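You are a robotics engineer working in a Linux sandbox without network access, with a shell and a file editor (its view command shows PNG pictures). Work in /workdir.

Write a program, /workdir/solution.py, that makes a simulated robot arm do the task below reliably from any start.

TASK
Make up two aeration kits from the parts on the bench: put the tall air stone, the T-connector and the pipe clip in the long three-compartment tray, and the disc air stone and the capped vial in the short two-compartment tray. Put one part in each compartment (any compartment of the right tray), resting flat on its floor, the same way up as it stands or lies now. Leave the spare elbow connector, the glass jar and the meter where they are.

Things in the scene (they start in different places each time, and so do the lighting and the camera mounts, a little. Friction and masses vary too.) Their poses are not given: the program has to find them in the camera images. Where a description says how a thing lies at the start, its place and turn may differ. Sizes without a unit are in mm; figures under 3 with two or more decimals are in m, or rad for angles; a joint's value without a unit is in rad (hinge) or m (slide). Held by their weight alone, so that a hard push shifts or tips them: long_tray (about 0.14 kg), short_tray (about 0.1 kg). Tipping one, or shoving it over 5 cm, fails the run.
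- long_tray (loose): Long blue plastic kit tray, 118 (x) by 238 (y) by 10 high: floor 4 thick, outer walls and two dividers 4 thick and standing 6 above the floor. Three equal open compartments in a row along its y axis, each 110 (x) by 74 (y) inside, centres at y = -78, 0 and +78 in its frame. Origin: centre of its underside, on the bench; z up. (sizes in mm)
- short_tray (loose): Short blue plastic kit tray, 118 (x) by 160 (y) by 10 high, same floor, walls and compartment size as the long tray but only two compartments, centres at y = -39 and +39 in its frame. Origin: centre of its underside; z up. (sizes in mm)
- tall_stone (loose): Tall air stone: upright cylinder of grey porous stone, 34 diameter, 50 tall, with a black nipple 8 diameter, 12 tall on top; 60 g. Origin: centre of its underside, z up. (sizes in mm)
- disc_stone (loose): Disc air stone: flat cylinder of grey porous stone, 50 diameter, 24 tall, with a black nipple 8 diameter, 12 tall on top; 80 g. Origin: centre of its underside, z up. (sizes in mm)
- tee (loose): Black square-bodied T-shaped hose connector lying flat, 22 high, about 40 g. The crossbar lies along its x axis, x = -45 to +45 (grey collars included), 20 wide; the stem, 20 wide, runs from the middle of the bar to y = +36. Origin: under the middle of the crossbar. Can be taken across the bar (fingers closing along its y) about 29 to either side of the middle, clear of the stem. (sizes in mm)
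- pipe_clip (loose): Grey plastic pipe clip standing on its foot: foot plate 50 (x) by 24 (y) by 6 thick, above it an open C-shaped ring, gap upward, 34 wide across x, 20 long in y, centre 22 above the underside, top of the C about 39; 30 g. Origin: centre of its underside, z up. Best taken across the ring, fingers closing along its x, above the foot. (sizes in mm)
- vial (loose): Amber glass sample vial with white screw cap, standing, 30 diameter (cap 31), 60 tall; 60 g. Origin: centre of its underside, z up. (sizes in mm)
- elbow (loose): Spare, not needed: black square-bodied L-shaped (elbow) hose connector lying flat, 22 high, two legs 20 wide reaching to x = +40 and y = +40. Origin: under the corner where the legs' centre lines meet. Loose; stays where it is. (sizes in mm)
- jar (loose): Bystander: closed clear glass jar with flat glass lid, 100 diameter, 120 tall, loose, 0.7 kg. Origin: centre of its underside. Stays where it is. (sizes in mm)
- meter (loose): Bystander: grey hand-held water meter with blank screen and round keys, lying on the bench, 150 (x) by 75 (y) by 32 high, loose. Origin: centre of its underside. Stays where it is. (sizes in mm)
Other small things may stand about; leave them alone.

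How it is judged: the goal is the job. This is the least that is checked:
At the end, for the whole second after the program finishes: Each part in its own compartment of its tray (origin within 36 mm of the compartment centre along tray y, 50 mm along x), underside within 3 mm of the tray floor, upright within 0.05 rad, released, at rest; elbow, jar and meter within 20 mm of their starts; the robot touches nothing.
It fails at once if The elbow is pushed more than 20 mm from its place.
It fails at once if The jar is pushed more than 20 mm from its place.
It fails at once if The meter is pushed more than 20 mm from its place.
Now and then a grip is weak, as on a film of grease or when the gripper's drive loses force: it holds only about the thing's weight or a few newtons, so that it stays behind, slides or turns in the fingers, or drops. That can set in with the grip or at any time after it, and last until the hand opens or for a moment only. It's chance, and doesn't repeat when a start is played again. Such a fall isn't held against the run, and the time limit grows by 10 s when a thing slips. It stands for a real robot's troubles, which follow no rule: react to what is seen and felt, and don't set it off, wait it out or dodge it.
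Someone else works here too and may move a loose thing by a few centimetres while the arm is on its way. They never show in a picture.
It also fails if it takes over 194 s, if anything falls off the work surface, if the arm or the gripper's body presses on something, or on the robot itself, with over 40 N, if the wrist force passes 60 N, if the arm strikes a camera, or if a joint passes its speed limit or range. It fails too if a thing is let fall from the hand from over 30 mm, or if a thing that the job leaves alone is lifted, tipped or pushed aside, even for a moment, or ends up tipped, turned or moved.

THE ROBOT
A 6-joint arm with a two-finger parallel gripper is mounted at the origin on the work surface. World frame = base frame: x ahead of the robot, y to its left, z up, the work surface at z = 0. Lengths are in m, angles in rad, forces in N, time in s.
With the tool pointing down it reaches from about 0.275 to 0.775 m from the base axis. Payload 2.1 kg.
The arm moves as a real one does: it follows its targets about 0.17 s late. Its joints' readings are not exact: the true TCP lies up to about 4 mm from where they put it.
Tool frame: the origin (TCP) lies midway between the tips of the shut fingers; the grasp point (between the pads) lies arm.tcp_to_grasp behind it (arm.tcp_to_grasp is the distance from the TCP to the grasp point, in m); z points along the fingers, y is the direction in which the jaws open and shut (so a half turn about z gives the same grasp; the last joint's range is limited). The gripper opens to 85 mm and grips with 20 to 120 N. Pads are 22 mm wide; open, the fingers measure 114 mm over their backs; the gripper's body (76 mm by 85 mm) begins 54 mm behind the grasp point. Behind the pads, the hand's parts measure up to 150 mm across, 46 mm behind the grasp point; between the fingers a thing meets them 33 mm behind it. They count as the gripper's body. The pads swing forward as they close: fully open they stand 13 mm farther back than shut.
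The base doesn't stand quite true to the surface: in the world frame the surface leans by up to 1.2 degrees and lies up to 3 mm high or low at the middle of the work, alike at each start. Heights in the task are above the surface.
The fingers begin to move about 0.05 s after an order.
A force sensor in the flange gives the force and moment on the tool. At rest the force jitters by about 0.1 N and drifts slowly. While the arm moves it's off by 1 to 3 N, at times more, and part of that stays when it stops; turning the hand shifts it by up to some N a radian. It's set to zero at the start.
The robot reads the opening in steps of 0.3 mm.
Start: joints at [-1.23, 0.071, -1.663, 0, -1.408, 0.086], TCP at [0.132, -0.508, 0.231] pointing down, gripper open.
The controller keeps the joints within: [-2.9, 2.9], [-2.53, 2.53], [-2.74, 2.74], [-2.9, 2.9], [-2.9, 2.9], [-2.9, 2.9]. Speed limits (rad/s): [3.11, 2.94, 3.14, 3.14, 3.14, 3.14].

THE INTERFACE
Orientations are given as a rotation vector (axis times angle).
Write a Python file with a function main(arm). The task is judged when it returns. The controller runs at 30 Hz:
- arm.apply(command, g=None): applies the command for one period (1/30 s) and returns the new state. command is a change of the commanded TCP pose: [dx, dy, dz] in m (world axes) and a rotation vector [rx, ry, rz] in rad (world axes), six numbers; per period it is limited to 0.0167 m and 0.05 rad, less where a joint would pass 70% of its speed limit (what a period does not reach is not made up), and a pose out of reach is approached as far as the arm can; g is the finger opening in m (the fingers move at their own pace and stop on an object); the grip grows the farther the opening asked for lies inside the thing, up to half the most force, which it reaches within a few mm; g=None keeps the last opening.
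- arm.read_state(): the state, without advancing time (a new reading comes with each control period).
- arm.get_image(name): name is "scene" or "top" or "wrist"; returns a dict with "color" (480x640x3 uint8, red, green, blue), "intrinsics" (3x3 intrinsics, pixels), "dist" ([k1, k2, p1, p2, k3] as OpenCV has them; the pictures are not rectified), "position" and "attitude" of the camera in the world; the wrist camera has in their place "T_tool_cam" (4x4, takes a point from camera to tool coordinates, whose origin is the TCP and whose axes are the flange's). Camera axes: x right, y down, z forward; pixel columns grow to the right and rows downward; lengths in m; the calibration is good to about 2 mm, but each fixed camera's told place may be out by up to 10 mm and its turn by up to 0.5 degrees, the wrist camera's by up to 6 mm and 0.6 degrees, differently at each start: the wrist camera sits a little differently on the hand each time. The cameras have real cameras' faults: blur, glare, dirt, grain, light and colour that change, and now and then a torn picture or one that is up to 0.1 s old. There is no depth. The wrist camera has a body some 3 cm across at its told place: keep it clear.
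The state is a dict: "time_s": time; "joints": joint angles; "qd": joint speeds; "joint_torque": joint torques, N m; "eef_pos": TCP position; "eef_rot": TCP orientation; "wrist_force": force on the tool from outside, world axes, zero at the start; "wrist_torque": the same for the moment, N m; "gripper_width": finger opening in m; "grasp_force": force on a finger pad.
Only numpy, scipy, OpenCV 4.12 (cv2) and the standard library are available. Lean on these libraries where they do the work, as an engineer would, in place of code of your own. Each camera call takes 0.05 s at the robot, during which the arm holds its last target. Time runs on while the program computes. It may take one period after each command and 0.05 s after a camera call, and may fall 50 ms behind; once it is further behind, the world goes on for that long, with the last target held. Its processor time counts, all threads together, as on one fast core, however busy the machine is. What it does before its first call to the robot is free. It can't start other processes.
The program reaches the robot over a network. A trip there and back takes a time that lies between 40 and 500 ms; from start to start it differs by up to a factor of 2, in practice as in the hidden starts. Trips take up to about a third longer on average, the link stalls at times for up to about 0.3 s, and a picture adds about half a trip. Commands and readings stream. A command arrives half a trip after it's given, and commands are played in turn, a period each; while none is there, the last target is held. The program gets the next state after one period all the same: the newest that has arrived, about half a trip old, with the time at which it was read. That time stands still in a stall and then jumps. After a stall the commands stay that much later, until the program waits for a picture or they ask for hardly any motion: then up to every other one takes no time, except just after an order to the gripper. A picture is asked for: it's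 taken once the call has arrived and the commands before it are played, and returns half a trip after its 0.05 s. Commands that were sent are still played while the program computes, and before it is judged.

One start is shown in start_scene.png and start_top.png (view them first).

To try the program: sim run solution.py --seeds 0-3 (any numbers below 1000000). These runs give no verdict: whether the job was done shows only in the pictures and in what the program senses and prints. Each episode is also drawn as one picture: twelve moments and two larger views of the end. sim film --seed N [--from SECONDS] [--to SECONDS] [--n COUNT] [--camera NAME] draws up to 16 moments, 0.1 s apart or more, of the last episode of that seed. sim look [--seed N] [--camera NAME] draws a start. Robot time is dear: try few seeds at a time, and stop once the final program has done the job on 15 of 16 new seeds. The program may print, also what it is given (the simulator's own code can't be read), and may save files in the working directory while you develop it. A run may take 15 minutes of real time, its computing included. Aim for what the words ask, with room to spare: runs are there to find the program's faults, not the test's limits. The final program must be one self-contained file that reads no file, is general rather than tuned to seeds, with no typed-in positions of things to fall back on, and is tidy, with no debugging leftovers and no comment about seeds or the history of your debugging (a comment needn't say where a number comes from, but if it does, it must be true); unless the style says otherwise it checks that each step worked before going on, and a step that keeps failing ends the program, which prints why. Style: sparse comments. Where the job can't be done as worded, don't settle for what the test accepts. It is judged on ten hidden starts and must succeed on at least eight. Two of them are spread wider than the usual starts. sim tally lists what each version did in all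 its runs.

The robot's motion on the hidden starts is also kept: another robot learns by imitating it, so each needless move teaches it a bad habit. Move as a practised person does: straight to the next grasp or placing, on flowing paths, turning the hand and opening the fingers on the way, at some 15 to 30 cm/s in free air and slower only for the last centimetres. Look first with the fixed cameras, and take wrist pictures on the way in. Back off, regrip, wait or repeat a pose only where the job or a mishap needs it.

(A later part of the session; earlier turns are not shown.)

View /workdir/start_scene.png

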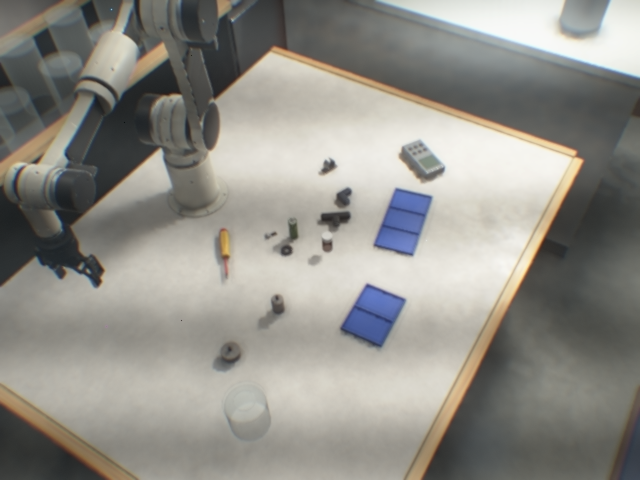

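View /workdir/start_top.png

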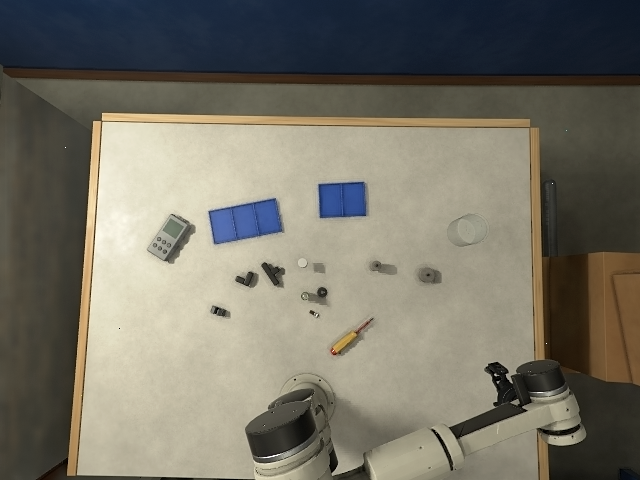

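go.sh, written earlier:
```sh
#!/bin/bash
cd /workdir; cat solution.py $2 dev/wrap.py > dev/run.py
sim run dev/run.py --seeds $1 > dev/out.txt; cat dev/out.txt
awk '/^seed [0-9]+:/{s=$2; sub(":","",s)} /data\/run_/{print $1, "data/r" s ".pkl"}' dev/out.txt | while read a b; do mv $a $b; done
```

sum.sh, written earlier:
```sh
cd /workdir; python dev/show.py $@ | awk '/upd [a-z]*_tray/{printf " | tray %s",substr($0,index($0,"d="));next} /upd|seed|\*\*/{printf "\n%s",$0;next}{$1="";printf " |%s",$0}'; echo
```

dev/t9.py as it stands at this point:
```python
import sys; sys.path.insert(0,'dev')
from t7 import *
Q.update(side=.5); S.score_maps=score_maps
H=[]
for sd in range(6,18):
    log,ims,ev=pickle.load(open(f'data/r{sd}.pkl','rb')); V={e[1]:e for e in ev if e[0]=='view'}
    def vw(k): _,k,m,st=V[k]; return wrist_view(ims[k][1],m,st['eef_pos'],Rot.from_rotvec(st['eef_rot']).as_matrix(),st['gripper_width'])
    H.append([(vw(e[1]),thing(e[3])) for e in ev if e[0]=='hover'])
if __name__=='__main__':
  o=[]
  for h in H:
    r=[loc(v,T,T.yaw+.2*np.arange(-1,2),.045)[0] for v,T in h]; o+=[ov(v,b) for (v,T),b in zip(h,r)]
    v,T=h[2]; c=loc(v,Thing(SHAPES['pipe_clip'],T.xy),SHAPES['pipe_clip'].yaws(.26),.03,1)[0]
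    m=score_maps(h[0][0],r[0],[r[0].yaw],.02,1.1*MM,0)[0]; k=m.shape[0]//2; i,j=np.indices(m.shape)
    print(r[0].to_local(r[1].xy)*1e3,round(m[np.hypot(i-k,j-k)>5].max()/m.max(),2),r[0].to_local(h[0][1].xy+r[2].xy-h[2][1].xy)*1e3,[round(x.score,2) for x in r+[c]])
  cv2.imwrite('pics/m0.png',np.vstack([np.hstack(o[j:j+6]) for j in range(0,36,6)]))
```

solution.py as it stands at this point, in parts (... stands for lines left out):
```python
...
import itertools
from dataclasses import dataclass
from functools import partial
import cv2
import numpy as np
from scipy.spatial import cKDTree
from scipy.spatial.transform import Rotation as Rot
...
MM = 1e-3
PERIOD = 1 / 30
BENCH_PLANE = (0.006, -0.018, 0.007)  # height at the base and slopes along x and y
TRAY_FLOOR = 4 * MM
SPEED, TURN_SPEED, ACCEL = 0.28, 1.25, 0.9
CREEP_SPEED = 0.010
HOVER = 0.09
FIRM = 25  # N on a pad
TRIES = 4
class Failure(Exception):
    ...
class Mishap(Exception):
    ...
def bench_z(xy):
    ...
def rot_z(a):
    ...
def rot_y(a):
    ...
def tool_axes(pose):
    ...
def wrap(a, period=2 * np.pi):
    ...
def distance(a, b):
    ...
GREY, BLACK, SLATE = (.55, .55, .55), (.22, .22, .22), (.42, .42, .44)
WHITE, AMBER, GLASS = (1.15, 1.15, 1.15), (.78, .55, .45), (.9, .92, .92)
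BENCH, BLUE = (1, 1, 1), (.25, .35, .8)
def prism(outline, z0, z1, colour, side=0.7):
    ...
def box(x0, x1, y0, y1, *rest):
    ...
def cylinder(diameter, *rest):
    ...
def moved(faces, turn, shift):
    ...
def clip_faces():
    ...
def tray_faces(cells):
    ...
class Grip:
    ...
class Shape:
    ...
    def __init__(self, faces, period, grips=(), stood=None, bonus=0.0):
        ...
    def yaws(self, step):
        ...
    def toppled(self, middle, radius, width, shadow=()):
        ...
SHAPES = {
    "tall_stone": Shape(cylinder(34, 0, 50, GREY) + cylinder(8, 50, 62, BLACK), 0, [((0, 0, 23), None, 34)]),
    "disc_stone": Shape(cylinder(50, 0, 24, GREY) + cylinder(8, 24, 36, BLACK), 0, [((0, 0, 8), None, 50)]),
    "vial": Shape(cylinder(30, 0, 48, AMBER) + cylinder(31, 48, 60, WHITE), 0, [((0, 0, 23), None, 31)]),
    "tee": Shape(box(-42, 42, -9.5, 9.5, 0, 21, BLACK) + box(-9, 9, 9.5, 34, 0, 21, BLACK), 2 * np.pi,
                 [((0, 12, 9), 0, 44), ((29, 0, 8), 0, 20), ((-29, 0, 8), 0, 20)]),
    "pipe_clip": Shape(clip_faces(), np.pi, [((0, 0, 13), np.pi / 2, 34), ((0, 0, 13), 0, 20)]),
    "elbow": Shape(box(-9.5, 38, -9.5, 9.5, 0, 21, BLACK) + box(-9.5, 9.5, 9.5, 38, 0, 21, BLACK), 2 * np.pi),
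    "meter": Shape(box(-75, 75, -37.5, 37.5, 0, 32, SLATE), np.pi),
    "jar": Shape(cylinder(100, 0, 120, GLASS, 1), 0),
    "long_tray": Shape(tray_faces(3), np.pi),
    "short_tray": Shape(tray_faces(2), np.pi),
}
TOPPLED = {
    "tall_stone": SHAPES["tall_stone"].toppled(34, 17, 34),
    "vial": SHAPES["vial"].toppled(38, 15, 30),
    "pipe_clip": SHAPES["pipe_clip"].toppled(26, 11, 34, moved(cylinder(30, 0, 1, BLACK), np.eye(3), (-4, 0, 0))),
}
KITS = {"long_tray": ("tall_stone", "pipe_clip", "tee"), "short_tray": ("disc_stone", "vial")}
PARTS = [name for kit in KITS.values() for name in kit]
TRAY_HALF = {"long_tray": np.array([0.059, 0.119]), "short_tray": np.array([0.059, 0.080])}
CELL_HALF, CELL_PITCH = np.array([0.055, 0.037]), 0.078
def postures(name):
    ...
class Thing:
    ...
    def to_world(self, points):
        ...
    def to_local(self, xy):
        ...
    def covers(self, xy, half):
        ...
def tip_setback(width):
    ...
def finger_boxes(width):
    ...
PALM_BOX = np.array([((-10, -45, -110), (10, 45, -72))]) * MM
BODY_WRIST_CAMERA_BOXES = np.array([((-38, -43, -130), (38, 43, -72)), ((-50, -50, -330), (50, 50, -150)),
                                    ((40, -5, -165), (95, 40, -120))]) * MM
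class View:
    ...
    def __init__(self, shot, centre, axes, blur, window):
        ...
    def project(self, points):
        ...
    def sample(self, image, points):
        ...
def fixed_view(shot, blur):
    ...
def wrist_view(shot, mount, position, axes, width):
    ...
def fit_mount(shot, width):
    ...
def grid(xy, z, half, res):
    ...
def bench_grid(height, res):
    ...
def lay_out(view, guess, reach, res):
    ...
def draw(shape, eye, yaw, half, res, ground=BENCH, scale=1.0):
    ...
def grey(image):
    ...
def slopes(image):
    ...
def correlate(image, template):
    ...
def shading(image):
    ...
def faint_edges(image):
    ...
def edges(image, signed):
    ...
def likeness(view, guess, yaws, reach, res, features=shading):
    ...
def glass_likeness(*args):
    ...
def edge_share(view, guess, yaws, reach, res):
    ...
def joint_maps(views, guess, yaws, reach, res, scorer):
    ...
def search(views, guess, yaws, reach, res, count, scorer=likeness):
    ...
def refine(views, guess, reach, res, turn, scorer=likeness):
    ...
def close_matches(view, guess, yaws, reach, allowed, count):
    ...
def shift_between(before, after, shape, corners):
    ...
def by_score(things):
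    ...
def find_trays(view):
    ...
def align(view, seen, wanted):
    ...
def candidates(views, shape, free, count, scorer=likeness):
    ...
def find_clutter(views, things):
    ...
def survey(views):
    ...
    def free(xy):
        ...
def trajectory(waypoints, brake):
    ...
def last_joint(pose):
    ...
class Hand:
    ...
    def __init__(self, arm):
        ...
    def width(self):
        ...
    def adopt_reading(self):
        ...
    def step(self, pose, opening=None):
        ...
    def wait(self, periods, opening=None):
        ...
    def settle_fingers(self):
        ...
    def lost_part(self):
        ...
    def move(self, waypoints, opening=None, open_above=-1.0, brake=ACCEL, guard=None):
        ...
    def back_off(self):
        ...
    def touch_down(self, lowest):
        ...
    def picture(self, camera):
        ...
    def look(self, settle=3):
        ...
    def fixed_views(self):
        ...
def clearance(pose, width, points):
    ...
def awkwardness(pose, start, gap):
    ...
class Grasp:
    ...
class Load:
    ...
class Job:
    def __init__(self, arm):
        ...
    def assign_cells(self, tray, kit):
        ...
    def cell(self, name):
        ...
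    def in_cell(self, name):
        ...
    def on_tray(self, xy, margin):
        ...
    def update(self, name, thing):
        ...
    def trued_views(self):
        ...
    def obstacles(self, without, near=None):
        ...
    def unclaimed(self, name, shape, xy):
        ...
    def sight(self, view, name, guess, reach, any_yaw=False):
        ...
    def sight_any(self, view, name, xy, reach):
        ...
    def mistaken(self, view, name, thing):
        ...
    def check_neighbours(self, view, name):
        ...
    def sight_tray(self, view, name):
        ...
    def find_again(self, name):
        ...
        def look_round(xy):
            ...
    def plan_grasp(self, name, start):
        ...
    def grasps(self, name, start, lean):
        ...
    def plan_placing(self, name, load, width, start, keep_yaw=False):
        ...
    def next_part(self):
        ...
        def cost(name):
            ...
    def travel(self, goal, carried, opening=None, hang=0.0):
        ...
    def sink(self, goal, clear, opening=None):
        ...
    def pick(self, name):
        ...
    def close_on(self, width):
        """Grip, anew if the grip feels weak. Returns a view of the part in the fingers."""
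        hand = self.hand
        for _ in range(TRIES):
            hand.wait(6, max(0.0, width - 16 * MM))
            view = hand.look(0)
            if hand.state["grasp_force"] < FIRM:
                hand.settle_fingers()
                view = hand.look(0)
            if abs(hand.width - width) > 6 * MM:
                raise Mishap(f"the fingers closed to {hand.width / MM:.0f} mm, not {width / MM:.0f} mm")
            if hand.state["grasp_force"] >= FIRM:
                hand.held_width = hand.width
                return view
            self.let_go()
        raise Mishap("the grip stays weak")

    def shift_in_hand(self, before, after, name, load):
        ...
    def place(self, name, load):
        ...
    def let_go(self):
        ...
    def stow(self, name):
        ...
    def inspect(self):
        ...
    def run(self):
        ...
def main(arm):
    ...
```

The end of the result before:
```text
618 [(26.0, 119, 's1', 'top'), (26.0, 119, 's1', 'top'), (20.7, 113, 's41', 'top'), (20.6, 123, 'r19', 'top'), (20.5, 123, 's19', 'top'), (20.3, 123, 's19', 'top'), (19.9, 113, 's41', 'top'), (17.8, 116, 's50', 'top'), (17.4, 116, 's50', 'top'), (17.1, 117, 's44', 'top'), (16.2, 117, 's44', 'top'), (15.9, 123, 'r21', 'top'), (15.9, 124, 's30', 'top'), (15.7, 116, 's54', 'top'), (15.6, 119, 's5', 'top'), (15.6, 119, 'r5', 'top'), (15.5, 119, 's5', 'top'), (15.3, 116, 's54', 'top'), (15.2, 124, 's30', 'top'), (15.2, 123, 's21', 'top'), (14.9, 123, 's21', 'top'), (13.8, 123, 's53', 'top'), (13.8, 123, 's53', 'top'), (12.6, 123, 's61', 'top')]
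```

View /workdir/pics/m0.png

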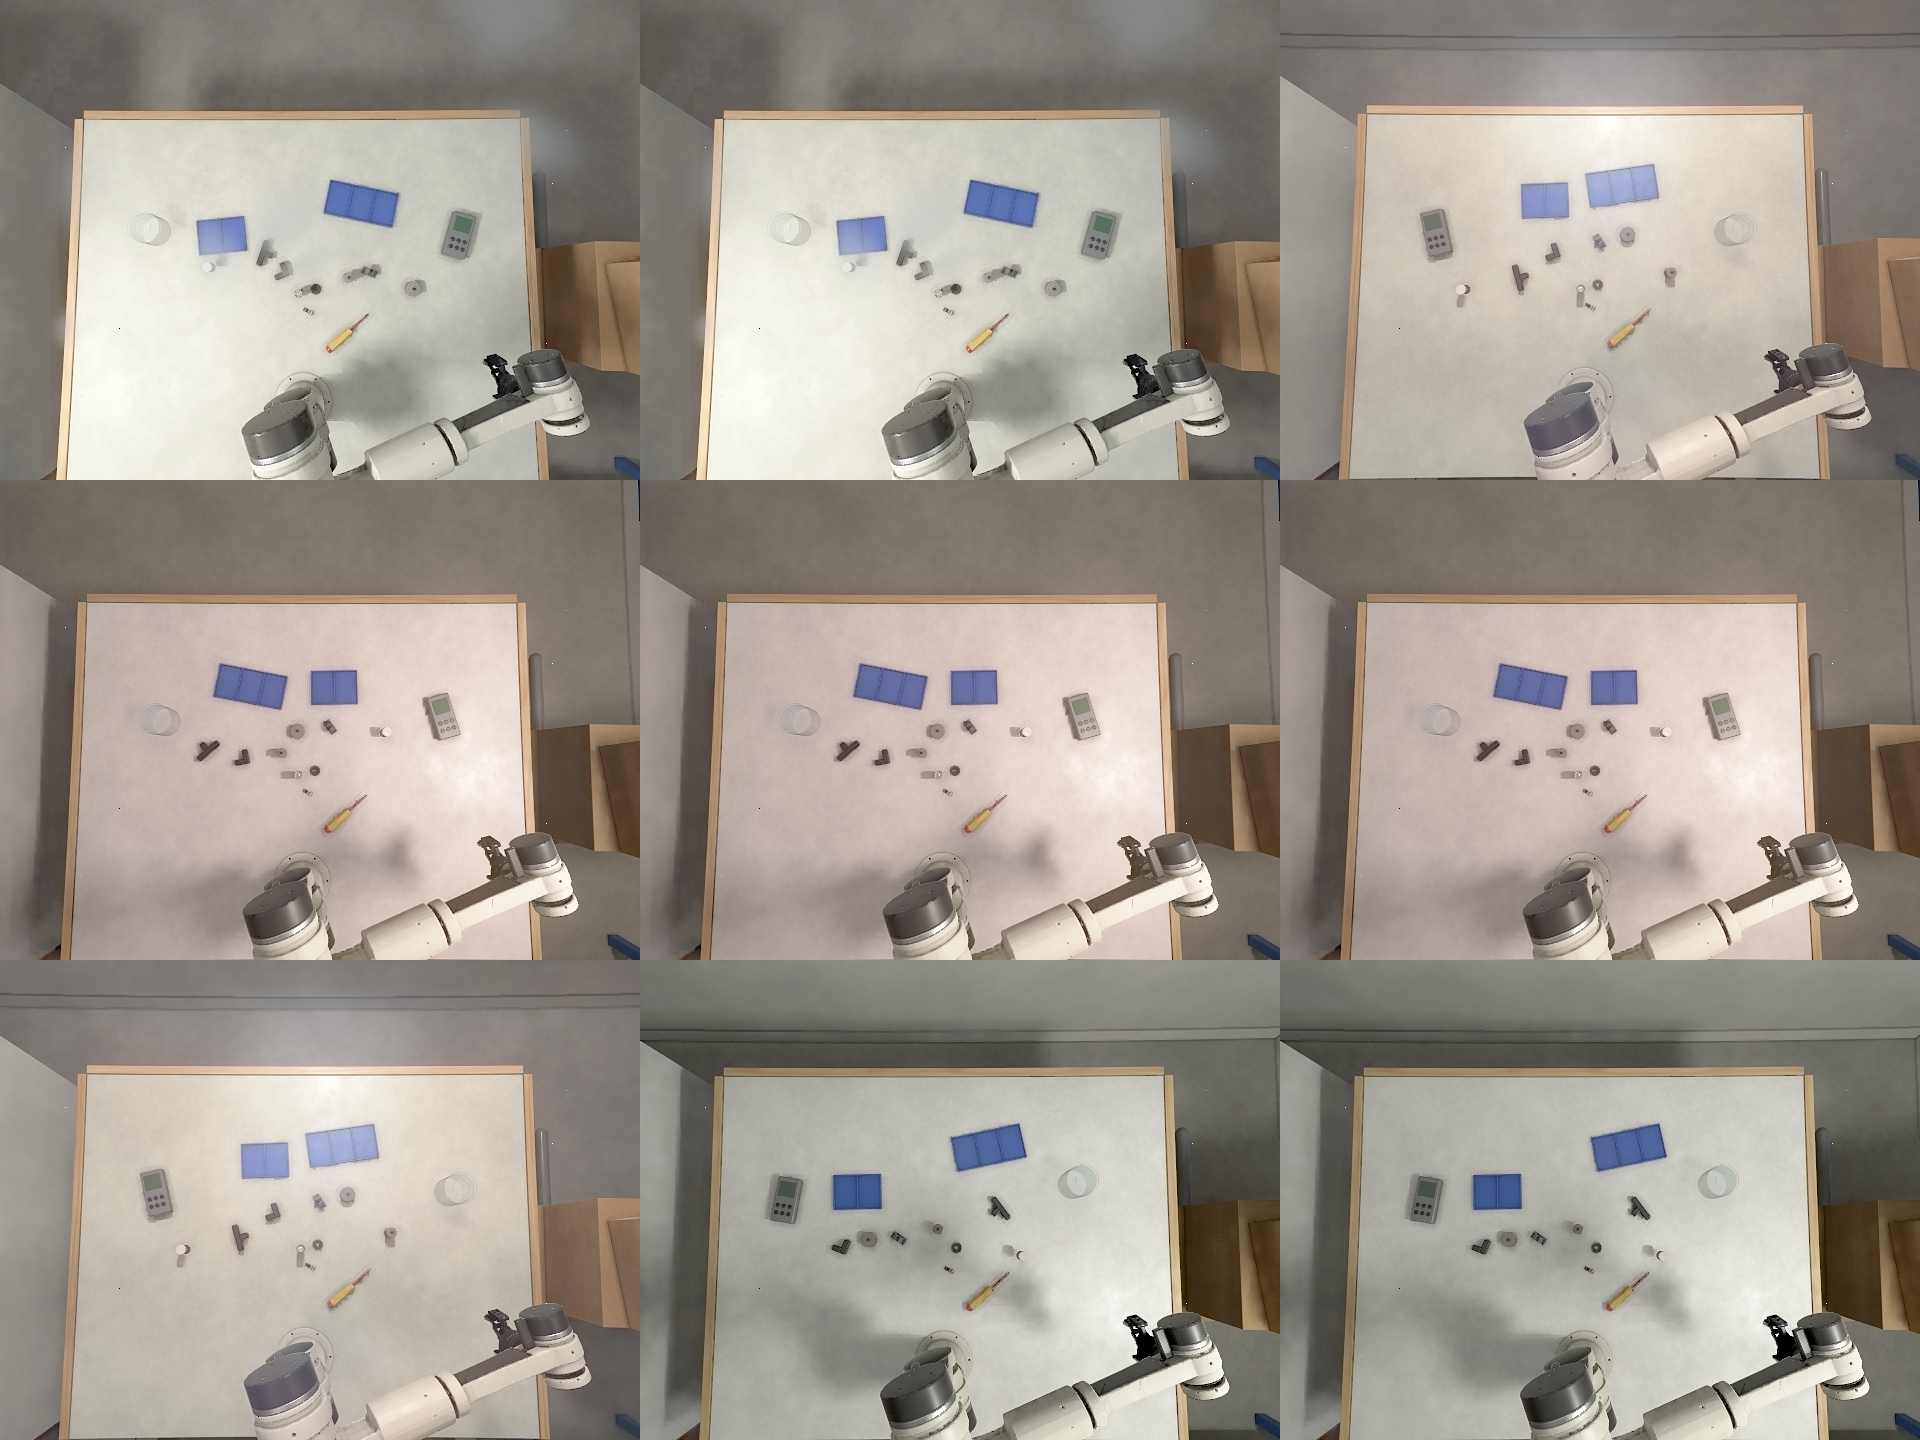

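```bash
cd /workdir; python - <<'E'
import pickle,cv2,numpy as np,glob
o=[];p=[]
def tear(im):
    g=cv2.GaussianBlur(im.mean(2).astype('f4'),(7,1),0); d=np.percentile(np.abs(np.diff(g,axis=0)),40,axis=1)+.1; m=np.array([np.median(d[max(0,i-6):i+7]) for i in range(len(d))]); r=(d/m)[5:-5]; return r.max(),r.argmax()+5
for f in glob.glob('data/s*.pkl'):
    I=pickle.load(open(f,'rb'))['im']
    for k in (0,1):
        a,b=(cv2.GaussianBlur(I[j][1]['color'].mean(2),(0,0),1.5) for j in (k,k+2)); d=np.abs(a-b); p.append((np.percentile(d-cv2.blur(d,(31,31)),99.8),f,I[k][1]['color'],I[k+2][1]['color']))
for f in glob.glob('data/r[0-9]*.pkl'):
    for n,im,_ in pickle.load(open(f,'rb'))[1]:
        if n=='wrist': o.append((*tear(im['color']),f,n,im['color']))
o.sort(key=lambda x:-x[0]); p.sort(key=lambda x:-x[0]); print(len(o),[(round(float(x[0]),1),int(x[1]),x[2][5:-4]) for x in o[:8]],[(round(float(x[0]),1),x[1]) for x in p[:8]])
L=[x[4] for x in o[:4]]+[p[0][2],p[0][3]]
cv2.imwrite('pics/m0.png',np.vstack([np.hstack([(255*(x[...,::-1]/255)**.7).astype('u1') for x in L[j:j+3]]) for j in (0,3)]))
E
```

View /workdir/pics/m0.png

```text
246 [(9.8, 48, 'r18'), (7.2, 30, 'r20'), (3.3, 206, 'r18'), (3.0, 196, 'r23'), (2.7, 383, 'r6'), (2.7, 149, 'r1'), (2.6, 455, 'r6'), (2.4, 446, 'r6')] [(20.2, 'data/s20.pkl'), (19.4, 'data/s11.pkl'), (13.5, 'data/s29.pkl'), (13.5, 'data/s14.pkl'), (12.6, 'data/s38.pkl'), (11.7, 'data/s14.pkl'), (10.3, 'data/s1.pkl'), (9.0, 'data/s46.pkl')]
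```

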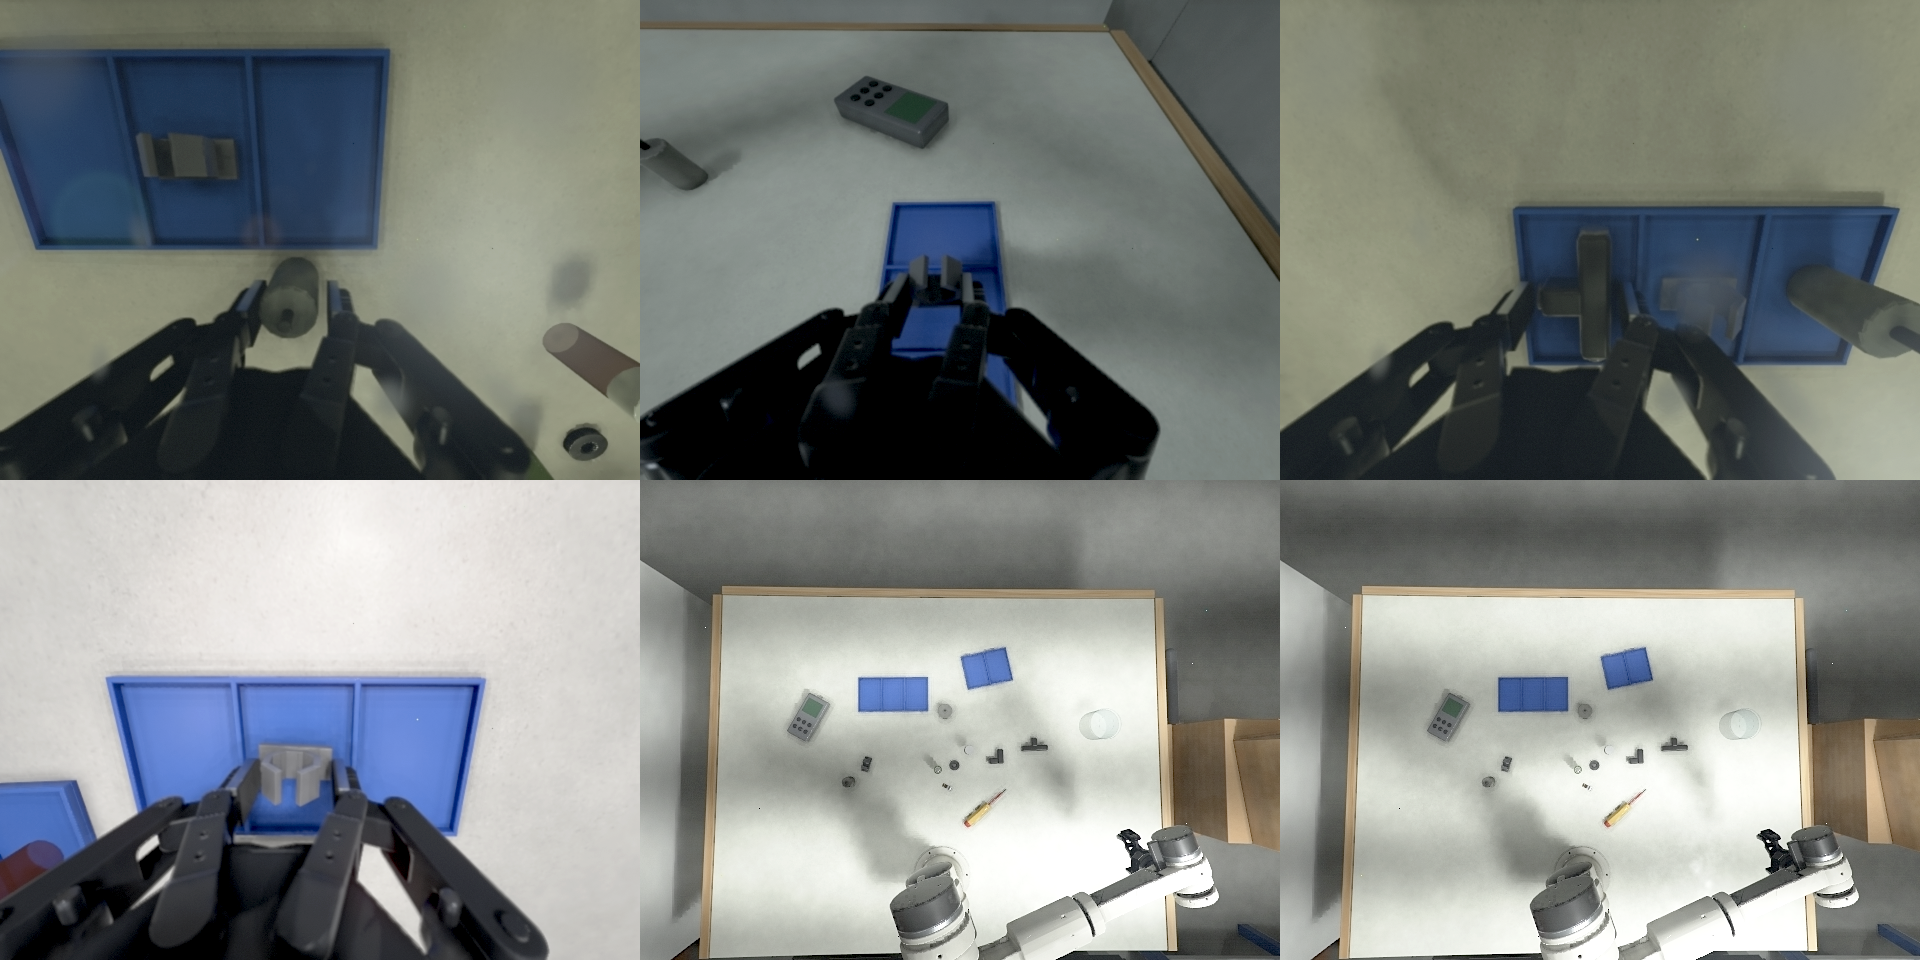

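```bash
cd /workdir; sed -i 's/hand.wait(6, max(0.0, width/hand.wait(7, max(0.0, width/' solution.py; dev/go.sh 100-105 | grep -vE "data/run|drawn|printed"; bash dev/sum.sh 100 101 102 103 104 105 | sed 's/closed //; s/upd //'
cat > dev/plot.py <<'E'
import sys,pickle,cv2,numpy as np
rows=[]
for sd in sys.argv[1:]:
    log,_,_=pickle.load(open(f'data/r{sd}.pkl','rb')); t,i=np.unique([l[2]['time_s'] for l in log],return_index=True); p=np.array([log[k][2]['eef_pos'] for k in i]); w=np.array([log[k][2]['gripper_width'] for k in i])
    v=np.linalg.norm(np.diff(p,axis=0),axis=1)/np.diff(t); im=np.full((260,1900,3),255,'u1')
    for y,c,tt in ((v*700,(0,0,255),t[1:]),(p[:,2]*1000,(255,0,0),t),(w*1000,(0,160,0),t)): cv2.polylines(im,[np.c_[tt*44,245-y].astype('i4')],False,c)
    rows.append(im)
cv2.imwrite('pics/m1.png',np.vstack(rows))
E
python dev/plot.py 100 101 102
```

View /workdir/pics/m1.png

```text
seed 100: ran (44.42 s, 1.7 s of it while the program computed)
  peaks (forces smoothed over 0.04 s; joint_speed as a share of its limit): {'wrist_N': 23.5, 'joint_speed': 0.49}
    7.0 pipe_clip: it slipped out of the fingers
    43.0 Both kits are made up.
seed 101: ran (37.98 s, 1.46 s of it while the program computed)
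  peaks (forces smoothed over 0.04 s; joint_speed as a share of its limit): {'wrist_N': 20.19, 'joint_speed': 0.32}
    36.5 Both kits are made up.
seed 102: ran (43.17 s, 1.75 s of it while the program computed)
  peaks (forces smoothed over 0.04 s; joint_speed as a share of its limit): {'wrist_N': 21.97, 'joint_speed': 0.31}; upsets: ['tall_stone was moved 26 mm at 18.0 s']
    41.7 Both kits are made up.
seed 103: ran (43.89 s, 1.48 s of it while the program computed)
  peaks (forces smoothed over 0.04 s; joint_speed as a share of its limit): {'wrist_N': 23.74, 'joint_speed': 0.34}; upsets: ['tall_stone was moved 18 mm at 6.0 s']
    42.5 Both kits are made up.
seed 104: ran (42.13 s, 1.6 s of it while the program computed)
  peaks (forces smoothed over 0.04 s; joint_speed as a share of its limit): {'wrist_N': 23.72, 'joint_speed': 0.43}
    40.7 Both kits are made up.
seed 105: ran (41.2 s, 1.71 s of it while the program computed)
  peaks (forces smoothed over 0.04 s; joint_speed as a share of its limit): {'wrist_N': 32.23, 'joint_speed': 0.44}; upsets: ['tall_stone was moved 29 mm at 18.0 s']
    39.8 Both kits are made up.
6 run

seed 100
3.6 pipe_clip [ 356.7 -342.5] d=[-1.4  4. ] s=0.62 | w=32.6 f=59 q6=1.35 gap=1000
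7.0 ** found pipe_clip pipe_clip [ 356.2 -340.5] s=0.75 in_cell=False
7.0 ** pipe_clip: it slipped out of the fingers
8.1 pipe_clip [ 356.9 -340.4] d=[0.7 0.1] s=0.62 | w=32.6 f=59 q6=1.36 gap=1000 | tray d=[0.  0.4] s=0.60 | sh 0/0.76 | touch 1.5 f=61 | sh 0/0.74 | ok=True
14.8 vial [ 463.6 -221.9] d=[ 0.4 -0.7] s=0.61 | w=29.6 f=58 q6=1.42 gap=77 | tray d=[ 0.3 -4. ] s=0.54 | sh 0/0.58 | touch 0.9 f=61 | sh 1/0.77 | ok=True
21.6 disc_stone [470.7 106.8] d=[-2.4  4.6] s=0.66 | w=47.7 f=60 q6=2.19 gap=38 | tray d=[1.1 3.9] s=0.60 | sh 0/0.74 | touch 1.3 f=63 | sh 0/0.64 | ok=True
28.2 tall_stone [358.4 290. ] d=[ 2.9 -3.1] s=0.67 | w=32.2 f=58 q6=2.47 gap=1000 | tray d=[1. 2.] s=0.65 | sh 0/0.54 | touch 1.8 f=61 | sh 0/0.79 | ok=True
35.6 tee [461.4 -20.7] d=[-3.6  2.4] s=0.68 | w=42.4 f=60 q6=2.16 gap=12 | tray d=[ 1.  -4.1] s=0.57 | sh 0/0.63 | touch 2.0 f=62 | sh 0/0.76 | ok=True
43.0 ** Both kits are made up.
seed 101
3.6 vial [ 415.4 -388.9] d=[-2.3 -0.3] s=0.61 | w=29.3 f=58 q6=0.64 gap=44 | tray d=[-0.  -2.6] s=0.52 | sh 0/0.81 | touch 1.1 f=60 | sh 0/0.82 | ok=True
9.6 tall_stone [ 442.  -287.8] d=[1.  0.6] s=0.63 | w=32.2 f=58 q6=0.88 gap=1000 | tray d=[3.1 0.5] s=0.42 | sh 0/0.79 | touch 1.2 f=61 | sh 1/0.75 | ok=True
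16.4 disc_stone [474.2 -68.5] d=[-3.9 -1.1] s=0.64 | w=47.7 f=60 q6=1.29 gap=25 | tray d=[2.3 2.6] s=0.60 | sh -1/0.68 | touch 1.6 f=63 | sh 1/0.79 | ok=True
23.8 tee [410.4  99.7] d=[1.4 2.6] s=0.61 | w=42.4 f=60 q6=-0.17 gap=13 | tray d=[3.7 4.2] s=0.54 | sh 0/0.63 | touch 1.2 f=62 | sh 0/0.68 | ok=True
30.4 pipe_clip [418.7 259.7] d=[6.4 1.8] s=0.66 | w=32.6 f=59 q6=-0.60 gap=1000 | tray d=[-2.6  0.5] s=0.50 | sh 0/0.62 | touch 1.5 f=62 | sh 1/0.69 | ok=True
36.5 ** Both kits are made up.
seed 102
3.6 disc_stone [ 348.7 -367.3] d=[-2.8 -8.3] s=0.64 | w=47.7 f=59 q6=0.60 gap=34 | tray d=[-0.7 -3.4] s=0.46 | sh -1/0.67 | touch 1.6 f=63 | sh 1/0.84 | ok=True
11.6 vial [ 463.4 -174.4] d=[0.7 3. ] s=0.72 | w=29.6 f=58 q6=1.00 gap=53 | tray d=[ 1.8 -0.1] s=0.64 | sh -1/0.77 | touch 0.9 f=60 | sh 1/0.84 | ok=True
18.3 pipe_clip [499.4 265.2] d=[ 4.4 -4.6] s=0.51 | w=32.6 f=61 q6=0.89 gap=98 | tray d=[-5.4  4.2] s=0.67 | sh 0/0.63 | touch 1.7 f=61 | sh 0/0.75 | ok=True
25.8 tee [ 367.8 -268.8] d=[0.9 3. ] s=0.74 | w=42.4 f=60 q6=0.46 gap=65 | tray d=[-1.7 -3. ] s=0.70 | sh 0/0.68 | touch 1.8 f=62 | sh 0/0.66 | ok=True
34.0 tall_stone [326.4 408.2] d=[-15.5   5.2] s=0.72 | w=32.2 f=58 q6=1.06 gap=60 | tray d=[3.1 3.3] s=0.66 | sh 0/0.78 | touch 2.2 f=61 | sh 0/0.73 | ok=True
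41.7 ** Both kits are made up.
seed 103
4.0 vial [ 440.2 -301.8] d=[-4.6 -9.2] s=0.76 | w=29.6 f=58 q6=0.80 gap=27 | tray d=[ 2.5 -0.5] s=0.51 | sh 0/0.53 | touch 0.7 f=23 | sh 2/0.66 | ok=True
10.6 tall_stone [539.3 -70.3] d=[ -1.7 -16.5] s=0.88 | w=32.2 f=58 q6=1.19 gap=49 | tray d=[4.7 3.8] s=0.68 | sh 0/0.79 | touch 0.7 f=61 | sh 1/0.76 | ok=True
17.9 disc_stone [447.7 309.3] d=[-3.6 -0.5] s=0.76 | w=47.7 f=60 q6=1.76 gap=51 | tray d=[1.8 3.4] s=0.63 | sh 0/0.69 | touch 2.1 f=63 | sh 1/0.67 | ok=True
26.1 pipe_clip [512.5 100.7] d=[ 0.5 -2. ] s=0.69 | w=32.6 f=60 q6=-0.08 gap=72 | tray d=[-0.3 -1.4] s=0.54 | sh 0/0.65 | touch 1.3 f=61 | sh 1/0.78 | ok=True
34.6 tee [ 488.6 -384.3] d=[-0.9  1. ] s=0.65 | w=42.4 f=61 q6=-1.25 gap=15 | tray d=[ 0.9 -3. ] s=0.54 | sh 0/0.56 | touch 1.4 f=62 | sh 0/0.79 | ok=True
42.5 ** Both kits are made up.
seed 104
4.3 disc_stone [ 407.2 -120.6] d=[ 1.5 -5.6] s=0.65 | w=47.7 f=59 q6=1.14 gap=28 | tray d=[3.6 2.5] s=0.45 | sh -1/0.76 | touch None f=26 | sh 5/0.68 | ok=False | tray d=[-0.3 -1.8] s=0.80
11.7 ** found disc_stone disc_stone [635.2 179.9] s=0.91 in_cell=True
13.1 vial [486.7 157.3] d=[-0.8 -0.5] s=0.65 | w=29.6 f=58 q6=1.77 gap=53 | tray d=[0.2 2.6] s=0.64 | sh 0/0.82 | touch 0.9 f=60 | sh 1/0.80 | ok=True
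19.7 tall_stone [333.  280.3] d=[0.1 1.2] s=0.67 | w=32.2 f=58 q6=2.20 gap=26 | tray d=[-2.8  2.1] s=0.70 | sh -1/0.58 | touch 3.6 f=64 | sh 1/0.74 | ok=True
27.1 tee [500.  -39.2] d=[1.5 2.1] s=0.70 | w=42.4 f=60 q6=2.48 gap=36 | tray d=[ 1.1 -5.7] s=0.61 | sh 0/0.71 | touch 2.5 f=61 | sh 0/0.62 | ok=True
34.3 pipe_clip [ 497.6 -244.7] d=[ 1.  -2.9] s=0.65 | w=32.6 f=60 q6=-0.66 gap=41 | tray d=[3.2 1.5] s=0.55 | sh 0/0.62 | touch 1.4 f=61 | sh 0/0.66 | ok=True
40.7 ** Both kits are made up.
seed 105
4.0 vial [ 466.5 -402.3] d=[ -2.8 -12.4] s=0.51 | w=29.3 f=58 q6=0.68 gap=20 | tray d=[-2.4 -3.9] s=0.50 | sh 0/0.41 | touch 1.1 f=60 | sh 1/0.81 | ok=True
12.1 disc_stone [506.1  10.5] d=[12.1  9.2] s=0.72 | w=47.7 f=59 q6=0.61 gap=17 | tray d=[2.1 4. ] s=0.63 | sh 0/0.47 | touch 1.5 f=63 | sh 0/0.66 | ok=True
18.9 tall_stone [493.4 307. ] d=[15.2  9.8] s=0.80 | w=32.2 f=58 q6=1.89 gap=65 | tray d=[-7.1 -3.2] s=0.69 | sh 0/0.62 | touch 1.8 f=61 | sh 0/0.68 | ok=True
26.3 tee [432.7 -27.3] d=[-9.7 -1.7] s=0.61 | w=42.4 f=60 q6=1.29 gap=1000 | tray d=[-4.6 -3.2] s=0.64 | sh 0/0.59 | touch 1.6 f=62 | sh 0/0.72 | ok=True
33.0 pipe_clip [ 464.5 -305.2] d=[0.1 0.4] s=0.60 | w=32.6 f=61 q6=-0.28 gap=1000 | tray d=[3.1 1.8] s=0.59 | sh 0/0.74 | touch 1.3 f=62 | sh 0/0.73 | ok=True
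39.8 ** Both kits are made up.
```

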